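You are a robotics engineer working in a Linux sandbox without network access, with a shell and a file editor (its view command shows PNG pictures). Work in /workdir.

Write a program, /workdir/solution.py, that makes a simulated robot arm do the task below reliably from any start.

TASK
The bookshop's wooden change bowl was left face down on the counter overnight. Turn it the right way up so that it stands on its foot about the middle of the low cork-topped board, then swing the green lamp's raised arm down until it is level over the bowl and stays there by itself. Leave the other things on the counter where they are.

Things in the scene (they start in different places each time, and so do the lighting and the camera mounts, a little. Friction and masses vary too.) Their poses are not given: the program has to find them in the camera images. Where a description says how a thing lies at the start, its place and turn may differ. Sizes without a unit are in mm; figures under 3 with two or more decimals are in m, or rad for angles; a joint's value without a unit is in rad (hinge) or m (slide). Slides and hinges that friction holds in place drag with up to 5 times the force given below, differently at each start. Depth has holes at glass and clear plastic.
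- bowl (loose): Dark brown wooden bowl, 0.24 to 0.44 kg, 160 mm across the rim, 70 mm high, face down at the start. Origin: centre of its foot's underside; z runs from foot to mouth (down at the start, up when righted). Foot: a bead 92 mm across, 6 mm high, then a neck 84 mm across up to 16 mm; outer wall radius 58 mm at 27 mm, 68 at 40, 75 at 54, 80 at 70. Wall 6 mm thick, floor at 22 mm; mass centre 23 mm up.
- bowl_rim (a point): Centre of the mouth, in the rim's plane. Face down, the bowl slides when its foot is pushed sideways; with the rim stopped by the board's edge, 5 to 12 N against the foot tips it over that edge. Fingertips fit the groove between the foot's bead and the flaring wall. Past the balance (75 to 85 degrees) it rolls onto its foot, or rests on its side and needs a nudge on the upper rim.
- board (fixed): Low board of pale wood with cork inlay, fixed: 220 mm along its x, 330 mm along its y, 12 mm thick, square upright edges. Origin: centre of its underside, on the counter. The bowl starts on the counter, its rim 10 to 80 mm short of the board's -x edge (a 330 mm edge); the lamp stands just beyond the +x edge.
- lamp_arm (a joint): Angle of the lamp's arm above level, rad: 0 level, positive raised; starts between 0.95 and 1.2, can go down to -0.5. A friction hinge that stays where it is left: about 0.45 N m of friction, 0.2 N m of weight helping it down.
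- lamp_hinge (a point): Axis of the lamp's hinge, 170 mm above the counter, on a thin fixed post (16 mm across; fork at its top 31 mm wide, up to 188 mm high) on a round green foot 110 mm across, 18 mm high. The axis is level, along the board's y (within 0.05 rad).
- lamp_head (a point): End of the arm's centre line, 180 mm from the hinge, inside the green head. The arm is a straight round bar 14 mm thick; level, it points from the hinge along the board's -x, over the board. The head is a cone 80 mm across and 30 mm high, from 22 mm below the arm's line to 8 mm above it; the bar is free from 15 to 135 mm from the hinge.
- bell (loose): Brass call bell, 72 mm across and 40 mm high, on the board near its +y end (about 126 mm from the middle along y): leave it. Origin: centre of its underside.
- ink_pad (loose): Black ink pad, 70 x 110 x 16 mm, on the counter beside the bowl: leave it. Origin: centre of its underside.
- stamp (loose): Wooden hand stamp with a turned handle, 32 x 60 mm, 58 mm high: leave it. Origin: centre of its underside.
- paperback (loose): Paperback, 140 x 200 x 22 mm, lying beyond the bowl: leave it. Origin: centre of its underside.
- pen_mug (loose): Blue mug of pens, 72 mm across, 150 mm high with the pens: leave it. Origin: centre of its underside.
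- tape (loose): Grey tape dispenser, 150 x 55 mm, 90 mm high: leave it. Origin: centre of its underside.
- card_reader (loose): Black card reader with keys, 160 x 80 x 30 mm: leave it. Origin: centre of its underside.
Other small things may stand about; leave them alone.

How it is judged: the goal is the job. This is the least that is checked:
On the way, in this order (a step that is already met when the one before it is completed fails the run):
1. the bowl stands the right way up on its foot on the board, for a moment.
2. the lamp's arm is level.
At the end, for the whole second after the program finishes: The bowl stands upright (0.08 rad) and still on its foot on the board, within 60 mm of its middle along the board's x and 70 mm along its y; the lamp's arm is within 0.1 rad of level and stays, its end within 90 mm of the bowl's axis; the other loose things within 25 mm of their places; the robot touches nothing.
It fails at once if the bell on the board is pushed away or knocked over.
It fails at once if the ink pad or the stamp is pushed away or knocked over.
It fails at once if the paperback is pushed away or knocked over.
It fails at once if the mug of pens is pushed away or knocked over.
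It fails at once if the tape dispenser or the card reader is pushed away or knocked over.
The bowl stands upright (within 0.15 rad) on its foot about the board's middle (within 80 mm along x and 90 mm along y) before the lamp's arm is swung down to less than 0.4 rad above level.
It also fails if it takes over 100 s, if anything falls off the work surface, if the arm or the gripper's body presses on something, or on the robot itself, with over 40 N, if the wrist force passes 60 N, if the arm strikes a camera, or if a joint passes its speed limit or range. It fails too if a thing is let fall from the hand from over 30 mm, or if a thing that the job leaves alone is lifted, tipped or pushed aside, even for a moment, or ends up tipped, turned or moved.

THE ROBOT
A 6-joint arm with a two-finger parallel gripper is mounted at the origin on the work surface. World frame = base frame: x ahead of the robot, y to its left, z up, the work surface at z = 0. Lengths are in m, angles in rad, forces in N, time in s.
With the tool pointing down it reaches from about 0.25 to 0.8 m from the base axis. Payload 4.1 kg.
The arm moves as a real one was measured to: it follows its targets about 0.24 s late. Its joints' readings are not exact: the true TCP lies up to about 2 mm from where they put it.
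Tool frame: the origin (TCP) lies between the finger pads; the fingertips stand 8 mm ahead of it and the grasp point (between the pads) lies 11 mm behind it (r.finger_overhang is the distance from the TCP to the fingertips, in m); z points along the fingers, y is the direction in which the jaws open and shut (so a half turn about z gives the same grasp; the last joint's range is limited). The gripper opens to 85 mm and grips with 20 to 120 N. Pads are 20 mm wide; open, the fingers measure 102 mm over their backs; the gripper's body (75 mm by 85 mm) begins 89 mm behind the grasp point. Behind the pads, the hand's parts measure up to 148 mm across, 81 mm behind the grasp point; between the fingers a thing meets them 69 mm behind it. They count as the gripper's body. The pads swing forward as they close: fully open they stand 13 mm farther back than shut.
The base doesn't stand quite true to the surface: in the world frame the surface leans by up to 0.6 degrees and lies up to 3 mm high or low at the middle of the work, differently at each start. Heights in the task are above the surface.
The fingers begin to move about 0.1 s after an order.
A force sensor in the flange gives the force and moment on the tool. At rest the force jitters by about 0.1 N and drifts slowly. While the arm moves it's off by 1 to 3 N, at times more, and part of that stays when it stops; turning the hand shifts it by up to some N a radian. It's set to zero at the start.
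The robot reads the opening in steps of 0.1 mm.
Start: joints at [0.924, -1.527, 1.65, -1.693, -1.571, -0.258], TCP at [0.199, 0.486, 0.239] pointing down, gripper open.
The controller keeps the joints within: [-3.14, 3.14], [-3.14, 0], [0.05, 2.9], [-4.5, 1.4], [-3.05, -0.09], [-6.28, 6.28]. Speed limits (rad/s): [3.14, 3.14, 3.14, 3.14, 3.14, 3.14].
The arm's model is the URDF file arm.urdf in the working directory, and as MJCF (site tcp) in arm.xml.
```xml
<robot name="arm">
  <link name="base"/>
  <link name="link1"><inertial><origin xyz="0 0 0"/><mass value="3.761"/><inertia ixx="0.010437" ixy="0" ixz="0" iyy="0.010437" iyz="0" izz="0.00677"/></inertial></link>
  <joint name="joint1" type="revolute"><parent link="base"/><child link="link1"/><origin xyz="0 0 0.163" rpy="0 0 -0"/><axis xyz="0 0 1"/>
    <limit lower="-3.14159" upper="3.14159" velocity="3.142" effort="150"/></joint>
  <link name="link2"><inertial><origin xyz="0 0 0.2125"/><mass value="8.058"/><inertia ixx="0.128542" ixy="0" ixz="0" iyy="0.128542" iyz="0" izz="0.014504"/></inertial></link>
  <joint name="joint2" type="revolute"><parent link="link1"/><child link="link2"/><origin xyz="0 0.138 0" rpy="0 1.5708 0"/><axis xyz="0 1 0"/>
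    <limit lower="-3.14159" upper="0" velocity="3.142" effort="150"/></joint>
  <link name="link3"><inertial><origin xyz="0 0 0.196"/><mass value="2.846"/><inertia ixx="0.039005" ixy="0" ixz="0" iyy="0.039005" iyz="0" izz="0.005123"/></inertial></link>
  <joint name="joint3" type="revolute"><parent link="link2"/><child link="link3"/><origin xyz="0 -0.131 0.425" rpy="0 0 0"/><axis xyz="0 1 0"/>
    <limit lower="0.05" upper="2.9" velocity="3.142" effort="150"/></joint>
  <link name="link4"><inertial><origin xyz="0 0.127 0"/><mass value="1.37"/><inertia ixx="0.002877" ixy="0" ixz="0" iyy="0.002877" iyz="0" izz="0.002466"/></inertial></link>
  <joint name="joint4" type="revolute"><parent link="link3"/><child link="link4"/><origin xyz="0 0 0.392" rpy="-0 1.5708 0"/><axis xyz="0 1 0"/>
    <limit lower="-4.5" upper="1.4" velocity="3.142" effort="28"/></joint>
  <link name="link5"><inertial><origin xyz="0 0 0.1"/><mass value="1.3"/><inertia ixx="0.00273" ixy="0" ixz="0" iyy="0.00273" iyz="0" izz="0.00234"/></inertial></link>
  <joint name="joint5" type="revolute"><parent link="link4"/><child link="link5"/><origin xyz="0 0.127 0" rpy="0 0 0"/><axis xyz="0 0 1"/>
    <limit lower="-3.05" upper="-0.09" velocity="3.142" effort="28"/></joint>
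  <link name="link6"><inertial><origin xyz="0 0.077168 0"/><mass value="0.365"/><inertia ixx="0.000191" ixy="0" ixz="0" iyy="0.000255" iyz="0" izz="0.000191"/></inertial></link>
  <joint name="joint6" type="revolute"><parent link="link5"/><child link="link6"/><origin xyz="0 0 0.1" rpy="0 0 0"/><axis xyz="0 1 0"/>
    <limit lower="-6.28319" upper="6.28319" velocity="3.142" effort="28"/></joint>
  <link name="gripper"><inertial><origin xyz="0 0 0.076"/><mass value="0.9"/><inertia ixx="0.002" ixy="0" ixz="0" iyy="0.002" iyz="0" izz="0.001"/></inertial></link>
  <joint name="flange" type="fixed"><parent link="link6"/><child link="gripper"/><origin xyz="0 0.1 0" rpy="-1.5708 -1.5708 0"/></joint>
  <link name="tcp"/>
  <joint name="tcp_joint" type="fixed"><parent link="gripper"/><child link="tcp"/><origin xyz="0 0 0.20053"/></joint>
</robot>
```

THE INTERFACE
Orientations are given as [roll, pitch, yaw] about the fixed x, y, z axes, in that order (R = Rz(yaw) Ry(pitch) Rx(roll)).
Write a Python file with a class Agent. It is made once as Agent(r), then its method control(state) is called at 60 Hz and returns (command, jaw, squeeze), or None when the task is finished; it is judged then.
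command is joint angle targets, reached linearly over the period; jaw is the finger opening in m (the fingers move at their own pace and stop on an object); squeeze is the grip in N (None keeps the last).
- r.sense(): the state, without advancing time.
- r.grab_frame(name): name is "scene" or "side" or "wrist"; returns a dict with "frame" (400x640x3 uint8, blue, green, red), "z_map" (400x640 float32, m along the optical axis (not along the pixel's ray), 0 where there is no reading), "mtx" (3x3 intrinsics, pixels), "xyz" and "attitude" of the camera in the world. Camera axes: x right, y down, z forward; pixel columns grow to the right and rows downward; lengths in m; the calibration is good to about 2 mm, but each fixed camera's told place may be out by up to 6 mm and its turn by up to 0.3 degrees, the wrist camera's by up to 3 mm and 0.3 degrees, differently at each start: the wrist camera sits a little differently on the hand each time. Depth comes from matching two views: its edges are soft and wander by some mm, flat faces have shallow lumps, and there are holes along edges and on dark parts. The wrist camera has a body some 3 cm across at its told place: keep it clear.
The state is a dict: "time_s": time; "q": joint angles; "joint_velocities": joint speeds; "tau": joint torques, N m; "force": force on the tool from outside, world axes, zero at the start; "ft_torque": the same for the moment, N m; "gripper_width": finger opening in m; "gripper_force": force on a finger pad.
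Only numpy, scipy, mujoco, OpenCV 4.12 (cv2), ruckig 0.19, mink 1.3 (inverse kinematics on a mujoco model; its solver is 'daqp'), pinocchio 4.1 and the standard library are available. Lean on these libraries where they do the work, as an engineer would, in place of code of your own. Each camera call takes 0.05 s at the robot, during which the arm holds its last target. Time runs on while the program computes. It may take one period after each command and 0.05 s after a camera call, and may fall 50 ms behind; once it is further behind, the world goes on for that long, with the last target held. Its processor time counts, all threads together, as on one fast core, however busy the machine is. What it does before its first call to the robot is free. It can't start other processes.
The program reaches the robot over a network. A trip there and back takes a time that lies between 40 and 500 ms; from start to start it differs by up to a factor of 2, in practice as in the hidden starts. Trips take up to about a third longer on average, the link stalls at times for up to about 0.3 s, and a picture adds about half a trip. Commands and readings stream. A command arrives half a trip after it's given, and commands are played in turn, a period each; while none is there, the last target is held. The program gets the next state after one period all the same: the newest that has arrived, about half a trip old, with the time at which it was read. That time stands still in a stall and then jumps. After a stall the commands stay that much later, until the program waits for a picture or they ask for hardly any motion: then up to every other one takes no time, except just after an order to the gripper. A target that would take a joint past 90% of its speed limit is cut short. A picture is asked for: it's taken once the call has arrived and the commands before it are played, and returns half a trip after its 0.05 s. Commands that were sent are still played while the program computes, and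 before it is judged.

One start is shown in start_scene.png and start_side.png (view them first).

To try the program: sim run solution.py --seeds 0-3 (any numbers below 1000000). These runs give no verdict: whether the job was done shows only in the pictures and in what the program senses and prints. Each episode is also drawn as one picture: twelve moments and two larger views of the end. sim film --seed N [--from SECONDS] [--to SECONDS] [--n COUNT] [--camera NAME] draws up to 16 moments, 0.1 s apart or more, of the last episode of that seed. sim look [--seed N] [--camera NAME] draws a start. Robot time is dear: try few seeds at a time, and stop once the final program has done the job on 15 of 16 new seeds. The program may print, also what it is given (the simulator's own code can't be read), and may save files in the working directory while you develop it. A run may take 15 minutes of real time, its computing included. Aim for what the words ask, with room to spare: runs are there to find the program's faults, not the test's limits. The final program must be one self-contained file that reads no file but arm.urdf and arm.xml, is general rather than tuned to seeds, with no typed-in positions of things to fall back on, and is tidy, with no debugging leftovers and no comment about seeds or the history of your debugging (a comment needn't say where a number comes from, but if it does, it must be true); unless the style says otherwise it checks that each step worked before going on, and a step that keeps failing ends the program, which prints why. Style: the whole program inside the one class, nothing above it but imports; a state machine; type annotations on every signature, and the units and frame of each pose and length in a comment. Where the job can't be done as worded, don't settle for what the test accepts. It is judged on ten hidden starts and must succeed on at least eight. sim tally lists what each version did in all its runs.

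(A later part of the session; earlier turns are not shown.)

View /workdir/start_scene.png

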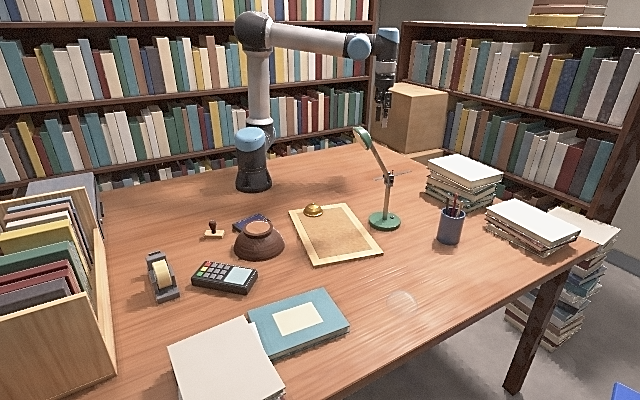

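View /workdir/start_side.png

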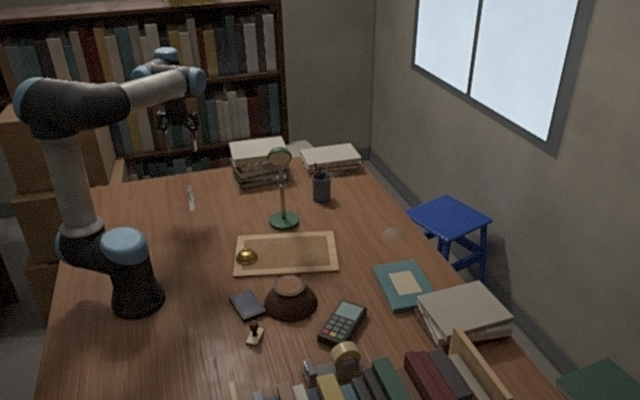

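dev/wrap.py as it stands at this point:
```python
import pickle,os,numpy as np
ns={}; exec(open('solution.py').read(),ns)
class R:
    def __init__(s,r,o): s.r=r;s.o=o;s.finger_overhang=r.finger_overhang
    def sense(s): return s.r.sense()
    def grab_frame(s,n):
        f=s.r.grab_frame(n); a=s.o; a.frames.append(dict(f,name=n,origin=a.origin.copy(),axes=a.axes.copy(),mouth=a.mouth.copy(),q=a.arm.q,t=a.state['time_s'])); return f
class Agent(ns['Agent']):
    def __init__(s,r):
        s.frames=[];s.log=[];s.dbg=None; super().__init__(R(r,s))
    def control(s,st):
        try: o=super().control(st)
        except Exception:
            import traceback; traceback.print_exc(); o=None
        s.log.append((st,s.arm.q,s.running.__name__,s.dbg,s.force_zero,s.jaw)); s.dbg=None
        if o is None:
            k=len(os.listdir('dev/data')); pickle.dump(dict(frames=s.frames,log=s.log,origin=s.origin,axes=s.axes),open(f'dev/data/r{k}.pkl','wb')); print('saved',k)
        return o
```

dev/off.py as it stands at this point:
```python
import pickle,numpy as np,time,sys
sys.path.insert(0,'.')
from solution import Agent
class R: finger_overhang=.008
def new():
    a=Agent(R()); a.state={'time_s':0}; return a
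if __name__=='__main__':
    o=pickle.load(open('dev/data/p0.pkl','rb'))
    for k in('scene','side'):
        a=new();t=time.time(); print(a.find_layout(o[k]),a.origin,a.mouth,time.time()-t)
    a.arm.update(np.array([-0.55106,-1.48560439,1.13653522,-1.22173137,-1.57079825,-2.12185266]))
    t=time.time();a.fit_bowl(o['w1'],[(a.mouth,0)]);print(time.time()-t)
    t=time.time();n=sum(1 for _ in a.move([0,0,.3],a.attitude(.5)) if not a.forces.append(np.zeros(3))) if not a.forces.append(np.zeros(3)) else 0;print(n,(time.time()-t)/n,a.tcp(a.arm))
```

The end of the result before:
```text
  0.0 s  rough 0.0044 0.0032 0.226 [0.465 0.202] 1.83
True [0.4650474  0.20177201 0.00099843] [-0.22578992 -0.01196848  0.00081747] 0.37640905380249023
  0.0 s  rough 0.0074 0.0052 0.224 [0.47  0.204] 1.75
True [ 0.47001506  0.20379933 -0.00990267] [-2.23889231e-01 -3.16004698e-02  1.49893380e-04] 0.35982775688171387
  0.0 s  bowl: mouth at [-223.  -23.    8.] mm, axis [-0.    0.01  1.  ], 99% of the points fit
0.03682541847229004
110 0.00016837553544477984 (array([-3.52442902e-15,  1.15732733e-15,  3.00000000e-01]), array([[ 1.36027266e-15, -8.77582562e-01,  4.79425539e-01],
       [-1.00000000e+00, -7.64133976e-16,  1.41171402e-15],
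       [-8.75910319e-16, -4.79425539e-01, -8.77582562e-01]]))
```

```bash
cd /workdir; sim run dev/wrap.py --seeds 1
```

```text
seed 1: ran (56.13 s, 0.68 s of it while the program computed)
  peaks (forces smoothed over 0.04 s; joint_speed as a share of its limit): {'wrist_N': 9.34, 'joint_speed': 0.35}
  printed:
      0.0 s  rough 0.0044 0.0032 0.226 [0.465 0.202] 1.83
      1.4 s  measure
      3.5 s  board [ 0.0114  0.0088 -0.0284  0.0018] 0.0008 [-0.0001  0.0045 -0.0032]
      3.5 s  bowl: mouth at [-234.  -24.    1.] mm, axis [-0.  0.  1.], 98% of the points fit
      3.5 s  touch
      8.3 s  foot touched +3.5 mm from where it was seen
      8.3 s  slide
     15.9 s  edge touched -1.7 mm from where it was seen
     15.9 s  tip
     28.8 s  inspect
     30.1 s  bowl: mouth at [-155.    1.   82.] mm, axis [ 0.94 -0.04 -0.33], 93% of the points fit
     30.1 s  nudge
     34.1 s  inspect
     35.9 s  bowl: mouth at [-47.  -5.  83.] mm, axis [ 0.  0. -1.], 96% of the points fit
     35.9 s  centre
     39.1 s  rim pinched at 2.3 mm
     40.2 s  inspect
     42.1 s  bowl: mouth at [-47.  -4.  83.] mm, axis [ 0.  0. -1.], 98% of the points fit
     42.1 s  centre
     45.3 s  rim pinched at 2.3 mm
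     46.4 s  inspect
     48.2 s  bowl: mouth at [-48.  -3.  83.] mm, axis [ 0.  0. -1.], 98% of the points fit
     48.2 s  centre
     51.5 s  rim pinched at 2.2 mm
     52.6 s  inspect
     54.5 s  bowl: mouth at [-48.  -3.  83.] mm, axis [-0.  0. -1.], 98% of the points fit
     54.5 s  centre
     54.5 s  giving up: step 'centre' keeps failing
    saved 1
seed 1 drawn, picture: /workdir/pics/film_2_1.png
1 run
```

View /workdir/pics/film_2_1.png

```bash
cd /workdir; cat > dev/lg.py <<'E'
import sys; sys.path.insert(0,'dev')
from off import *
np.set_printoptions(precision=1,suppress=True,linewidth=200)
o=pickle.load(open(f'dev/data/r{sys.argv[1]}.pkl','rb'));t0,t1,st=float(sys.argv[2]),float(sys.argv[3]),int(sys.argv[4])
a=new();a.origin,a.axes=o['origin'],o['axes']
def P(q):
    a.arm.update(np.array(q));p,R=a.tcp(a.arm);return (p+R@a.hook)*1e3
for s,q,n,d,z,j in o['log'][::st]:
    if t0<s['time_s']<t1: print(f"{s['time_s']:.2f} {n[:6]}",P(q),P(s['q'])-P(q),'F',(s['force']-z)@a.axes,f"w{s['gripper_width']*1e3:.1f} g{s['gripper_force']:.1f}", '' if d is None else f'th {np.degrees(d[0]):.0f} give {d[1]*1e3:.1f} thr {d[2]:.1f}')
E
python3 dev/lg.py 1 6.5 8.2 4; python3 dev/lg.py 1 9 29 15;python3 dev/lg.py 1 38 39.5 6; sim film --seed 1 --from 14 --to 35 --n 16 --camera scene
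```

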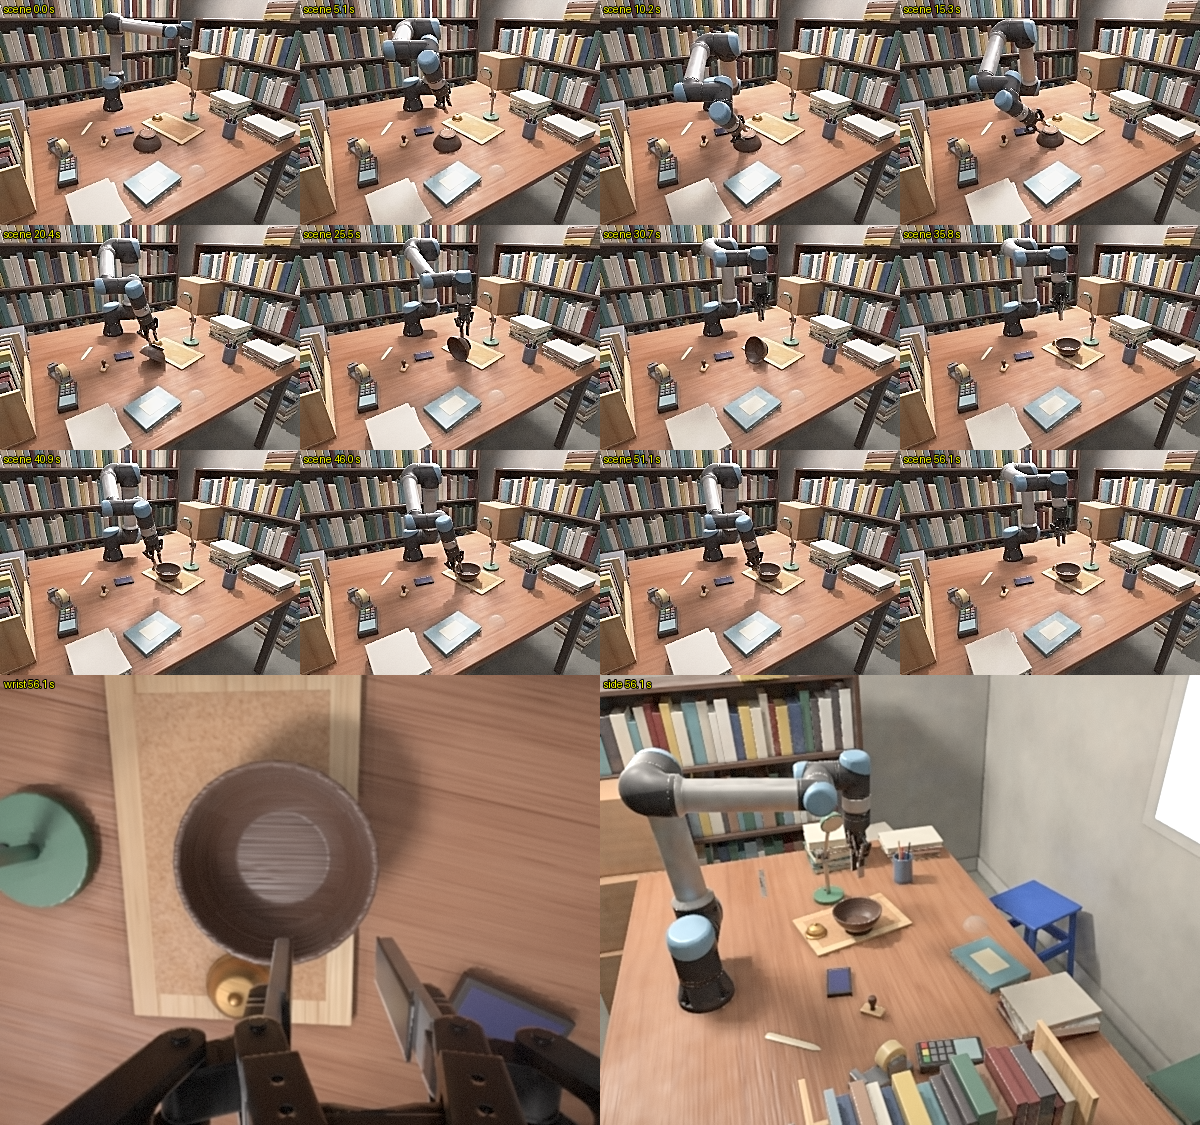

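```text
6.53 touch [-249.5  -21.9   82.3] [0.  0.  0.2] F [-1.9  2.  -4.6] w40.0 g0.0 
6.59 touch [-249.5  -21.9   82.1] [0.  0.  0.3] F [ 0.1 -0.1  0. ] w40.0 g0.0 
6.66 touch [-249.5  -21.9   81.8] [0.  0.  0.5] F [0.1 0.1 0. ] w40.0 g0.0 
6.72 touch [-249.5  -21.9   81.6] [0.  0.  0.8] F [-0.1 -0.1  0.3] w40.0 g0.0 
6.79 touch [-249.5  -21.9   81.3] [ 0. -0.  1.] F [ 0.  -0.3  0.1] w40.0 g0.0 
6.87 touch [-249.5  -21.9   81. ] [ 0.  -0.   1.1] F [ 0.2 -0.2  0.1] w40.0 g0.0 
6.92 touch [-249.5  -21.9   80.8] [-0.  -0.   1.2] F [ 0.2 -0.1  0.1] w40.0 g0.0 
6.99 touch [-249.5  -21.9   80.5] [-0.   0.   1.3] F [ 0.2 -0.3  0.1] w40.0 g0.0 
7.06 touch [-249.5  -21.9   80.2] [-0.  -0.   1.3] F [ 0.1 -0.3  0.1] w40.0 g0.0 
7.12 touch [-249.5  -21.9   80. ] [-0.  -0.   1.4] F [ 0.1 -0.2  0.4] w40.0 g0.0 
7.18 touch [-249.5  -21.9   79.7] [0.  0.  1.4] F [-0.1  0.1 -0. ] w40.0 g0.0 
7.26 touch [-249.5  -21.9   79.4] [0.  0.  1.4] F [-0.1 -0.   0.1] w40.0 g0.0 
7.33 touch [-249.5  -21.9   79.2] [-0.  -0.   1.4] F [-0.2 -0.1  0.2] w40.0 g0.0 
7.40 touch [-249.5  -21.9   78.9] [-0.  -0.   1.4] F [-0.2 -0.2  0.2] w40.0 g0.0 
7.46 touch [-249.5  -21.9   78.6] [-0.  -0.   1.4] F [-0.2 -0.   0.5] w40.0 g0.0 
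7.53 touch [-249.5  -21.9   78.4] [-0.   0.   1.4] F [0.  0.2 0.1] w40.0 g0.0 
7.59 touch [-249.5  -21.9   78.1] [-0.  -0.   1.4] F [-0.1  0.1  0.2] w40.0 g0.0 
7.66 touch [-249.5  -21.9   77.8] [-0.  -0.   1.4] F [-0.1  0.3  0.4] w40.0 g0.0 
7.72 touch [-249.5  -21.9   77.6] [ 0.  -0.   1.4] F [-0.2 -0.3  0.7] w40.0 g0.2 
7.79 touch [-249.5  -21.9   77.3] [-0.  -0.   1.5] F [-1.  -0.   3.9] w40.0 g1.7 
7.87 touch [-249.5  -21.9   78.9] [-0.  -0.  -0.2] F [-1.3 -0.   6.6] w40.0 g3.1 
7.92 touch [-249.5  -21.9   79.6] [-0.1 -0.1 -1. ] F [-1.7  0.1  8.6] w40.0 g4.2 
7.99 touch [-249.5  -21.9   81.2] [-0.1 -0.1 -2.7] F [-1.9 -0.1 10.2] w40.0 g4.8 
8.06 touch [-249.5  -21.9   83.3] [-0.1 -0.  -4.7] F [-0.8  0.4  7.2] w40.0 g3.4 
8.13 touch [-249.5  -21.9   85.4] [-0.  -0.  -6.5] F [0.  0.1 2.2] w40.0 g1.0 
8.19 touch [-249.5  -21.9   86.8] [ 0.   0.  -7.5] F [ 0.2 -0.3 -0.1] w40.0 g0.0 
9.23 slide [-285.1  -48.8   72.3] [ 1.6  1.2 15.5] F [ 0.1 -0.3  0.4] w40.0 g0.0 
9.47 slide [-285.1  -48.8   64. ] [ 0.2  0.2 14.2] F [-0.2 -0.1  0.1] w40.0 g0.0 
9.73 slide [-283.1  -47.8   64. ] [-2.  -0.9  3. ] F [-0.  -0.3  0.3] w40.0 g0.0 
9.98 slide [-274.8  -43.8   64. ] [-9.1 -4.4  0.4] F [-0.2 -0.2 -0.2] w40.0 g0.0 
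10.22 slide [-265.8  -39.5   64. ] [-12.1  -5.9   0.1] F [-0.7 -0.6 -0.2] w40.0 g0.0 
10.47 slide [-256.9  -35.2   64. ] [-12.7  -6.2   0. ] F [-1.5 -1.2 -0.2] w40.0 g0.5 
10.72 slide [-248.   -30.9   64. ] [-12.8  -6.2   0. ] F [-1.6 -0.8 -0.7] w40.0 g0.5 
10.97 slide [-239.2  -26.6   64. ] [-12.7  -6.2  -0. ] F [-1.4 -1.  -0.1] w40.0 g0.5 
11.22 slide [-235.3  -24.7   64. ] [-7.7 -3.7 -0. ] F [-1.3 -0.6 -0.7] w40.0 g0.5 
11.47 slide [-236.2  -25.2   64. ] [-0.8 -0.4  0. ] F [-1.5 -0.8 -0.9] w40.0 g0.4 
11.73 slide [-238.  -26.   64.] [ 1.8  0.9 -0. ] F [-0.8 -0.6 -0.7] w40.0 g0.1 
11.97 slide [-238.4  -24.    64. ] [ 1.  -1.8 -0. ] F [-0.6 -0.2 -0.3] w40.0 g0.0 
12.22 slide [-240.7  -13.9   64. ] [  2.6 -10.9  -0.1] F [ 0.4 -0.5  0.4] w40.0 g0.0 
12.47 slide [-242.4   -6.5   64. ] [  2.4 -11.   -0.2] F [ 0.2  1.  -0.2] w40.0 g0.0 
12.72 slide [-242.5   -6.2   64. ] [ 0.5 -2.9 -0.1] F [-0.1  3.1  0.2] w40.0 g0.0 
12.97 slide [-242.5   -6.2   64. ] [ 0.  -0.4  0. ] F [ 0.4  2.3 -0.2] w40.0 g0.0 
13.22 slide [-242.5   -6.2   64. ] [-0.  -0.1  0. ] F [ 0.5  2.6 -0.3] w40.0 g0.0 
13.47 slide [-241.9   -6.2   64. ] [-0.6 -0.   0. ] F [-0.   0.1  0. ] w40.0 g0.0 
13.72 slide [-240.9   -6.2   64. ] [-1.2 -0.  -0. ] F [ 0.  -0.  -0.2] w40.0 g0.0 
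13.97 slide [-239.9   -6.2   64. ] [-1.4  0.  -0. ] F [-0.2 -0.2 -0.1] w40.0 g0.0 
14.22 slide [-238.9   -6.2   64. ] [-1.4  0.  -0. ] F [-0.   0.  -0.1] w40.0 g0.0 
14.47 slide [-237.9   -6.2   64. ] [-1.4 -0.  -0. ] F [-0.1  0.3 -0.4] w40.0 g0.1 
14.72 slide [-236.9   -6.2   64. ] [-1.5 -0.   0. ] F [-1.2  0.3 -0.1] w40.0 g0.5 
14.97 slide [-235.9   -6.2   64. ] [-1.5 -0.  -0. ] F [-1.3  0.3  0. ] w40.0 g0.5 
15.22 slide [-234.9   -6.2   64. ] [-1.5 -0.   0. ] F [-1.4  0.4 -0.2] w40.0 g0.5 
15.47 slide [-233.9   -6.2   64. ] [-1.5 -0.  -0. ] F [-1.7  0.4 -0.1] w40.0 g0.5 
15.73 slide [-232.9   -6.2   64. ] [-1.7 -0.   0. ] F [-3.1  0.5 -0.1] w40.0 g1.3 
15.97 tip_ov [-234.1   -6.2   64.1] [ 0.  -0.1 -0.1] F [-6.2  0.8  0.5] w40.0 g2.7 th 0 give -0.0 thr 5.6
16.22 tip_ov [-232.7   -6.2   66.7] [-1.2 -0.1 -2.7] F [-6.7  0.8  0.4] w40.0 g2.9 th 1 give -0.0 thr 6.7
16.48 tip_ov [-230.5   -6.2   70.7] [-3.2  0.  -5.4] F [-3.3  0.9 -1.6] w40.0 g1.6 th 3 give -0.1 thr 2.6
16.72 tip_ov [-227.9   -6.2   74.9] [-4.2  0.  -6.6] F [-2.9  0.7 -1.2] w40.0 g1.5 th 5 give -0.2 thr 2.2
16.98 tip_ov [-225.1   -6.2   79.1] [-4.7 -0.  -6.7] F [-3.5  0.8 -0.8] w40.0 g1.6 th 8 give -0.4 thr 2.6
17.23 tip_ov [-222.    -6.2   83.2] [-5.1 -0.  -6.6] F [-3.3  0.5 -0.9] w40.0 g1.7 th 10 give -0.5 thr 2.3
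17.47 tip_ov [-218.9   -6.2   87.2] [-5.5 -0.  -6.6] F [-4.1  0.2  0.2] w40.0 g1.9 th 12 give -0.6 thr 3.5
17.73 tip_ov [-215.6   -6.2   91.1] [-5.5 -0.1 -6.1] F [-4.   0.2  0.8] w40.0 g2.1 th 14 give -0.7 thr 3.6
17.98 tip_ov [-212.1   -6.2   94.8] [-5.9 -0.1 -6. ] F [-4.7  0.7  1.5] w40.0 g2.3 th 16 give -0.8 thr 4.4
18.23 tip_ov [-208.7   -6.2   98.5] [-6.  -0.1 -5.8] F [-5.4  0.8  2.6] w40.0 g2.5 th 18 give -0.9 thr 5.6
18.48 tip_ov [-205.5   -6.2  102. ] [-5.8 -0.1 -5.6] F [-5.2  0.8  3.1] w40.0 g2.6 th 20 give -1.0 thr 5.9
18.73 tip_ov [-202.2   -6.2  105.4] [-5.8 -0.1 -5.4] F [-5.   0.5  2.7] w40.0 g2.3 th 23 give -1.0 thr 5.5
18.98 tip_ov [-198.8   -6.2  108.7] [-5.8 -0.1 -5.2] F [-3.9  0.4  2.4] w40.0 g1.9 th 25 give -1.0 thr 4.6
19.23 tip_ov [-195.2   -6.2  111.8] [-5.9 -0.1 -5. ] F [-3.6  0.3  2.2] w40.0 g1.6 th 27 give -1.0 thr 4.0
19.48 tip_ov [-191.6   -6.2  114.8] [-6.1 -0.1 -4.8] F [-3.2  0.5  2. ] w40.0 g1.4 th 29 give -1.0 thr 3.7
19.73 tip_ov [-187.8   -6.2  117.6] [-6.2 -0.  -4.5] F [-2.6  0.8  2.1] w40.0 g1.2 th 31 give -1.0 thr 3.5
19.98 tip_ov [-183.9   -6.2  120.3] [-6.2 -0.  -4.2] F [-2.3  0.9  2.4] w40.0 g1.1 th 33 give -1.0 thr 3.3
20.22 tip_ov [-180.    -6.2  122.8] [-6.6 -0.  -4.1] F [-1.8  0.7  2.6] w40.0 g1.0 th 35 give -1.0 thr 3.3
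20.48 tip_ov [-176.    -6.2  125.1] [-6.6 -0.  -3.8] F [-2.2  0.3  2.3] w40.0 g0.9 th 38 give -1.0 thr 2.9
20.73 tip_ov [-171.9   -6.2  127.3] [-6.6 -0.  -3.5] F [-2.2  0.8  3.2] w40.0 g0.8 th 40 give -1.0 thr 3.8
20.98 tip_ov [-167.8   -6.2  129.3] [-6.7 -0.  -3.2] F [-1.6  0.3  3. ] w40.0 g0.7 th 42 give -1.0 thr 3.3
21.23 tip_ov [-163.6   -6.2  131.1] [-6.8 -0.  -3. ] F [-1.6  0.6  2.6] w40.0 g0.7 th 44 give -1.0 thr 3.1
21.48 tip_ov [-159.3   -6.2  132.7] [-6.9 -0.  -2.7] F [-0.9  0.4  3.5] w40.0 g0.6 th 46 give -1.0 thr 3.7
21.73 tip_ov [-155.    -6.2  134.2] [-6.9 -0.  -2.4] F [-1.3  0.7  4. ] w40.0 g0.5 th 48 give -1.0 thr 3.9
21.98 tip_ov [-150.7   -6.2  135.5] [-6.9 -0.  -2.1] F [-1.   0.9  3.2] w40.0 g0.5 th 50 give -1.0 thr 3.5
22.23 tip_ov [-146.4   -6.2  136.5] [-6.9 -0.  -1.8] F [-0.8  0.1  3.9] w40.0 g0.4 th 53 give -1.0 thr 3.8
22.48 tip_ov [-142.1   -6.2  137.4] [-6.8 -0.  -1.5] F [-0.5  0.4  4.2] w40.0 g0.4 th 55 give -1.0 thr 4.1
22.73 tip_ov [-137.8   -6.2  138.1] [-6.8 -0.  -1.2] F [-0.4  0.4  4.1] w40.0 g0.4 th 57 give -1.0 thr 4.3
22.98 tip_ov [-133.5   -6.2  138.7] [-6.9 -0.  -0.9] F [0.2 0.3 4.6] w40.0 g0.3 th 59 give -1.0 thr 4.5
23.23 tip_ov [-129.3   -6.2  139. ] [-6.7 -0.  -0.6] F [0.2 0.1 4.6] w40.0 g0.3 th 61 give -1.0 thr 4.4
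23.48 tip_ov [-125.    -6.2  139.1] [-6.8 -0.  -0.3] F [0.6 0.3 4.5] w40.0 g0.2 th 63 give -1.0 thr 4.4
23.72 tip_ov [-120.7   -6.2  139.1] [-6.9 -0.  -0. ] F [0.5 0.6 4.5] w40.0 g0.2 th 66 give -1.0 thr 4.5
23.98 tip_ov [-116.5   -6.2  138.8] [-6.7 -0.   0.3] F [1.  0.  4.7] w40.0 g0.2 th 68 give -1.0 thr 4.5
24.23 tip_ov [-112.4   -6.2  138.4] [-6.6 -0.   0.6] F [1.2 0.6 4.8] w40.0 g0.2 th 70 give -1.0 thr 5.0
24.48 tip_ov [-108.3   -6.2  137.7] [-6.4  0.   0.9] F [1.4 0.6 4.1] w40.0 g0.4 th 72 give -1.0 thr 4.1
24.73 tip_ov [-104.4   -6.2  136.9] [-6.2 -0.   1.2] F [1.6 0.2 5.1] w40.0 g0.3 th 74 give -1.0 thr 4.8
24.98 tip_ov [-100.6   -6.2  135.9] [-6.  -0.   1.5] F [1.3 0.4 4.7] w40.0 g0.4 th 76 give -1.0 thr 5.0
25.23 tip_ov [-97.   -6.2 134.7] [-5.8 -0.   1.8] F [1.8 0.6 5.6] w40.0 g0.5 th 78 give -1.0 thr 5.8
25.48 tip_ov [-93.5  -6.2 133.4] [-5.5 -0.1  2.1] F [2.1 0.3 5.6] w40.0 g0.6 th 81 give -1.0 thr 6.0
25.73 tip_ov [-90.3  -6.2 131.8] [-5.1  0.1  2.3] F [1.7 0.1 3.5] w40.0 g0.5 th 83 give -1.0 thr 3.7
25.98 tip_ov [-87.3  -6.2 130. ] [-4.9 -0.   2.6] F [1.  0.1 4.1] w40.0 g0.0 th 85 give -1.0 thr 4.5
26.23 tip_ov [-84.6  -6.2 128.1] [-4.4 -0.   2.9] F [1.  0.2 4.2] w40.0 g0.0 th 87 give -1.0 thr 4.3
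26.48 tip_ov [-82.3  -6.2 126. ] [-3.9 -0.   3.2] F [1.1 0.3 4.2] w40.0 g0.0 th 89 give -1.0 thr 4.3
26.72 tip_ov [-80.   -6.2 123.8] [-3.7 -0.   3.6] F [1.  0.5 4.5] w40.0 g0.0 th 91 give -1.0 thr 4.7
26.98 tip_ov [-77.7  -6.2 121.3] [-3.6  0.   3.7] F [1.  0.4 4.5] w40.0 g0.0 th 93 give -1.0 thr 4.6
27.23 tip_ov [-75.7  -6.2 118.7] [-3.8 -0.   4.5] F [0.7 0.3 4.3] w40.0 g0.0 th 96 give -1.0 thr 4.4
27.48 tip_ov [-74.2  -6.2 115.9] [-3.3 -0.   5. ] F [1.  0.4 4.4] w40.0 g0.0 th 98 give -1.0 thr 4.5
27.72 tip_ov [-74.   -6.2 120. ] [-1.6 -0.  -1.6] F [1.1 0.4 4.5] w40.0 g0.0 
27.97 tip_ov [-74.   -6.2 138.5] [ -0.3   0.1 -21.9] F [1.3 0.3 4.2] w40.0 g0.0 
28.23 tip_ov [-74.   -6.2 158.3] [ -0.    0.  -33.4] F [ 1.2 -0.2  3.8] w40.0 g0.0 
28.48 tip_ov [-74.   -6.2 178.2] [ -0.   -0.1 -35.7] F [ 0.9 -0.1  4.3] w40.0 g0.0 
28.73 tip_ov [-74.   -6.2 190.3] [ -0.   -0.2 -27.6] F [1.4 0.6 3.9] w40.0 g0.0 
28.98 inspec [-79.5  -5.  196.7] [  5.4  -1.4 -16.2] F [1.4 0.1 4.3] w40.0 g0.0 
38.09 centre [-137.1   -5.5   63.1] [-0.6  0.   1.7] F [0.4 0.5 2.9] w35.0 g0.0 
38.18 centre [-137.1   -5.5   63.1] [-0.3  0.   0.8] F [0.4 0.1 2.9] w35.0 g0.0 
38.29 centre [-137.1   -5.5   63.1] [-0.1  0.   0.3] F [ 0.1 -0.1  3. ] w35.0 g0.0 
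38.39 centre [-137.1   -5.5   63.1] [-0.1  0.   0.2] F [-0.1  0.1  3.2] w35.0 g0.0 
38.49 centre [-137.1   -5.5   63.1] [-0.   0.   0.1] F [ 0.1 -0.   3. ] w35.0 g0.0 
38.59 centre [-137.1   -5.5   63.1] [-0. -0.  0.] F [0. 0. 3.] w22.8 g0.0 
38.69 centre [-137.1   -5.5   63.1] [-0. -0.  0.] F [0.4 0.2 3.4] w7.8 g1.0 
38.79 centre [-137.1   -5.5   63.1] [ 0.2 -0.3  0.3] F [ 0.7 -0.9  8.7] w2.3 g42.3 
38.89 centre [-137.1   -5.5   63.1] [ 0.2 -0.3  0.4] F [ 0.7 -1.1  8.5] w2.3 g42.3 
38.99 centre [-137.1   -5.5   63.1] [ 0.2 -0.3  0.3] F [ 0.6 -1.   8.7] w2.3 g42.3 
39.09 centre [-137.1   -5.5   63.1] [ 0.2 -0.3  0.3] F [ 0.9 -1.   8.6] w2.3 g42.3 
39.19 centre [-137.1   -5.5   63.1] [ 0.2 -0.3  0.3] F [ 0.8 -1.   8.6] w2.3 g42.3 
39.30 centre [-137.1   -5.5   63.1] [ 0.2 -0.3  0.3] F [ 0.9 -0.9  8.8] w2.3 g42.3 
39.39 centre [-137.1   -5.5   63.1] [ 0.  -0.   0.1] F [0.3 0.3 3.1] w14.4 g0.0 
39.49 centre [-137.1   -5.5   63.1] [0. 0. 0.] F [0.2 0.4 3. ] w29.4 g0.0 
picture: /workdir/pics/part_0_1.png
```

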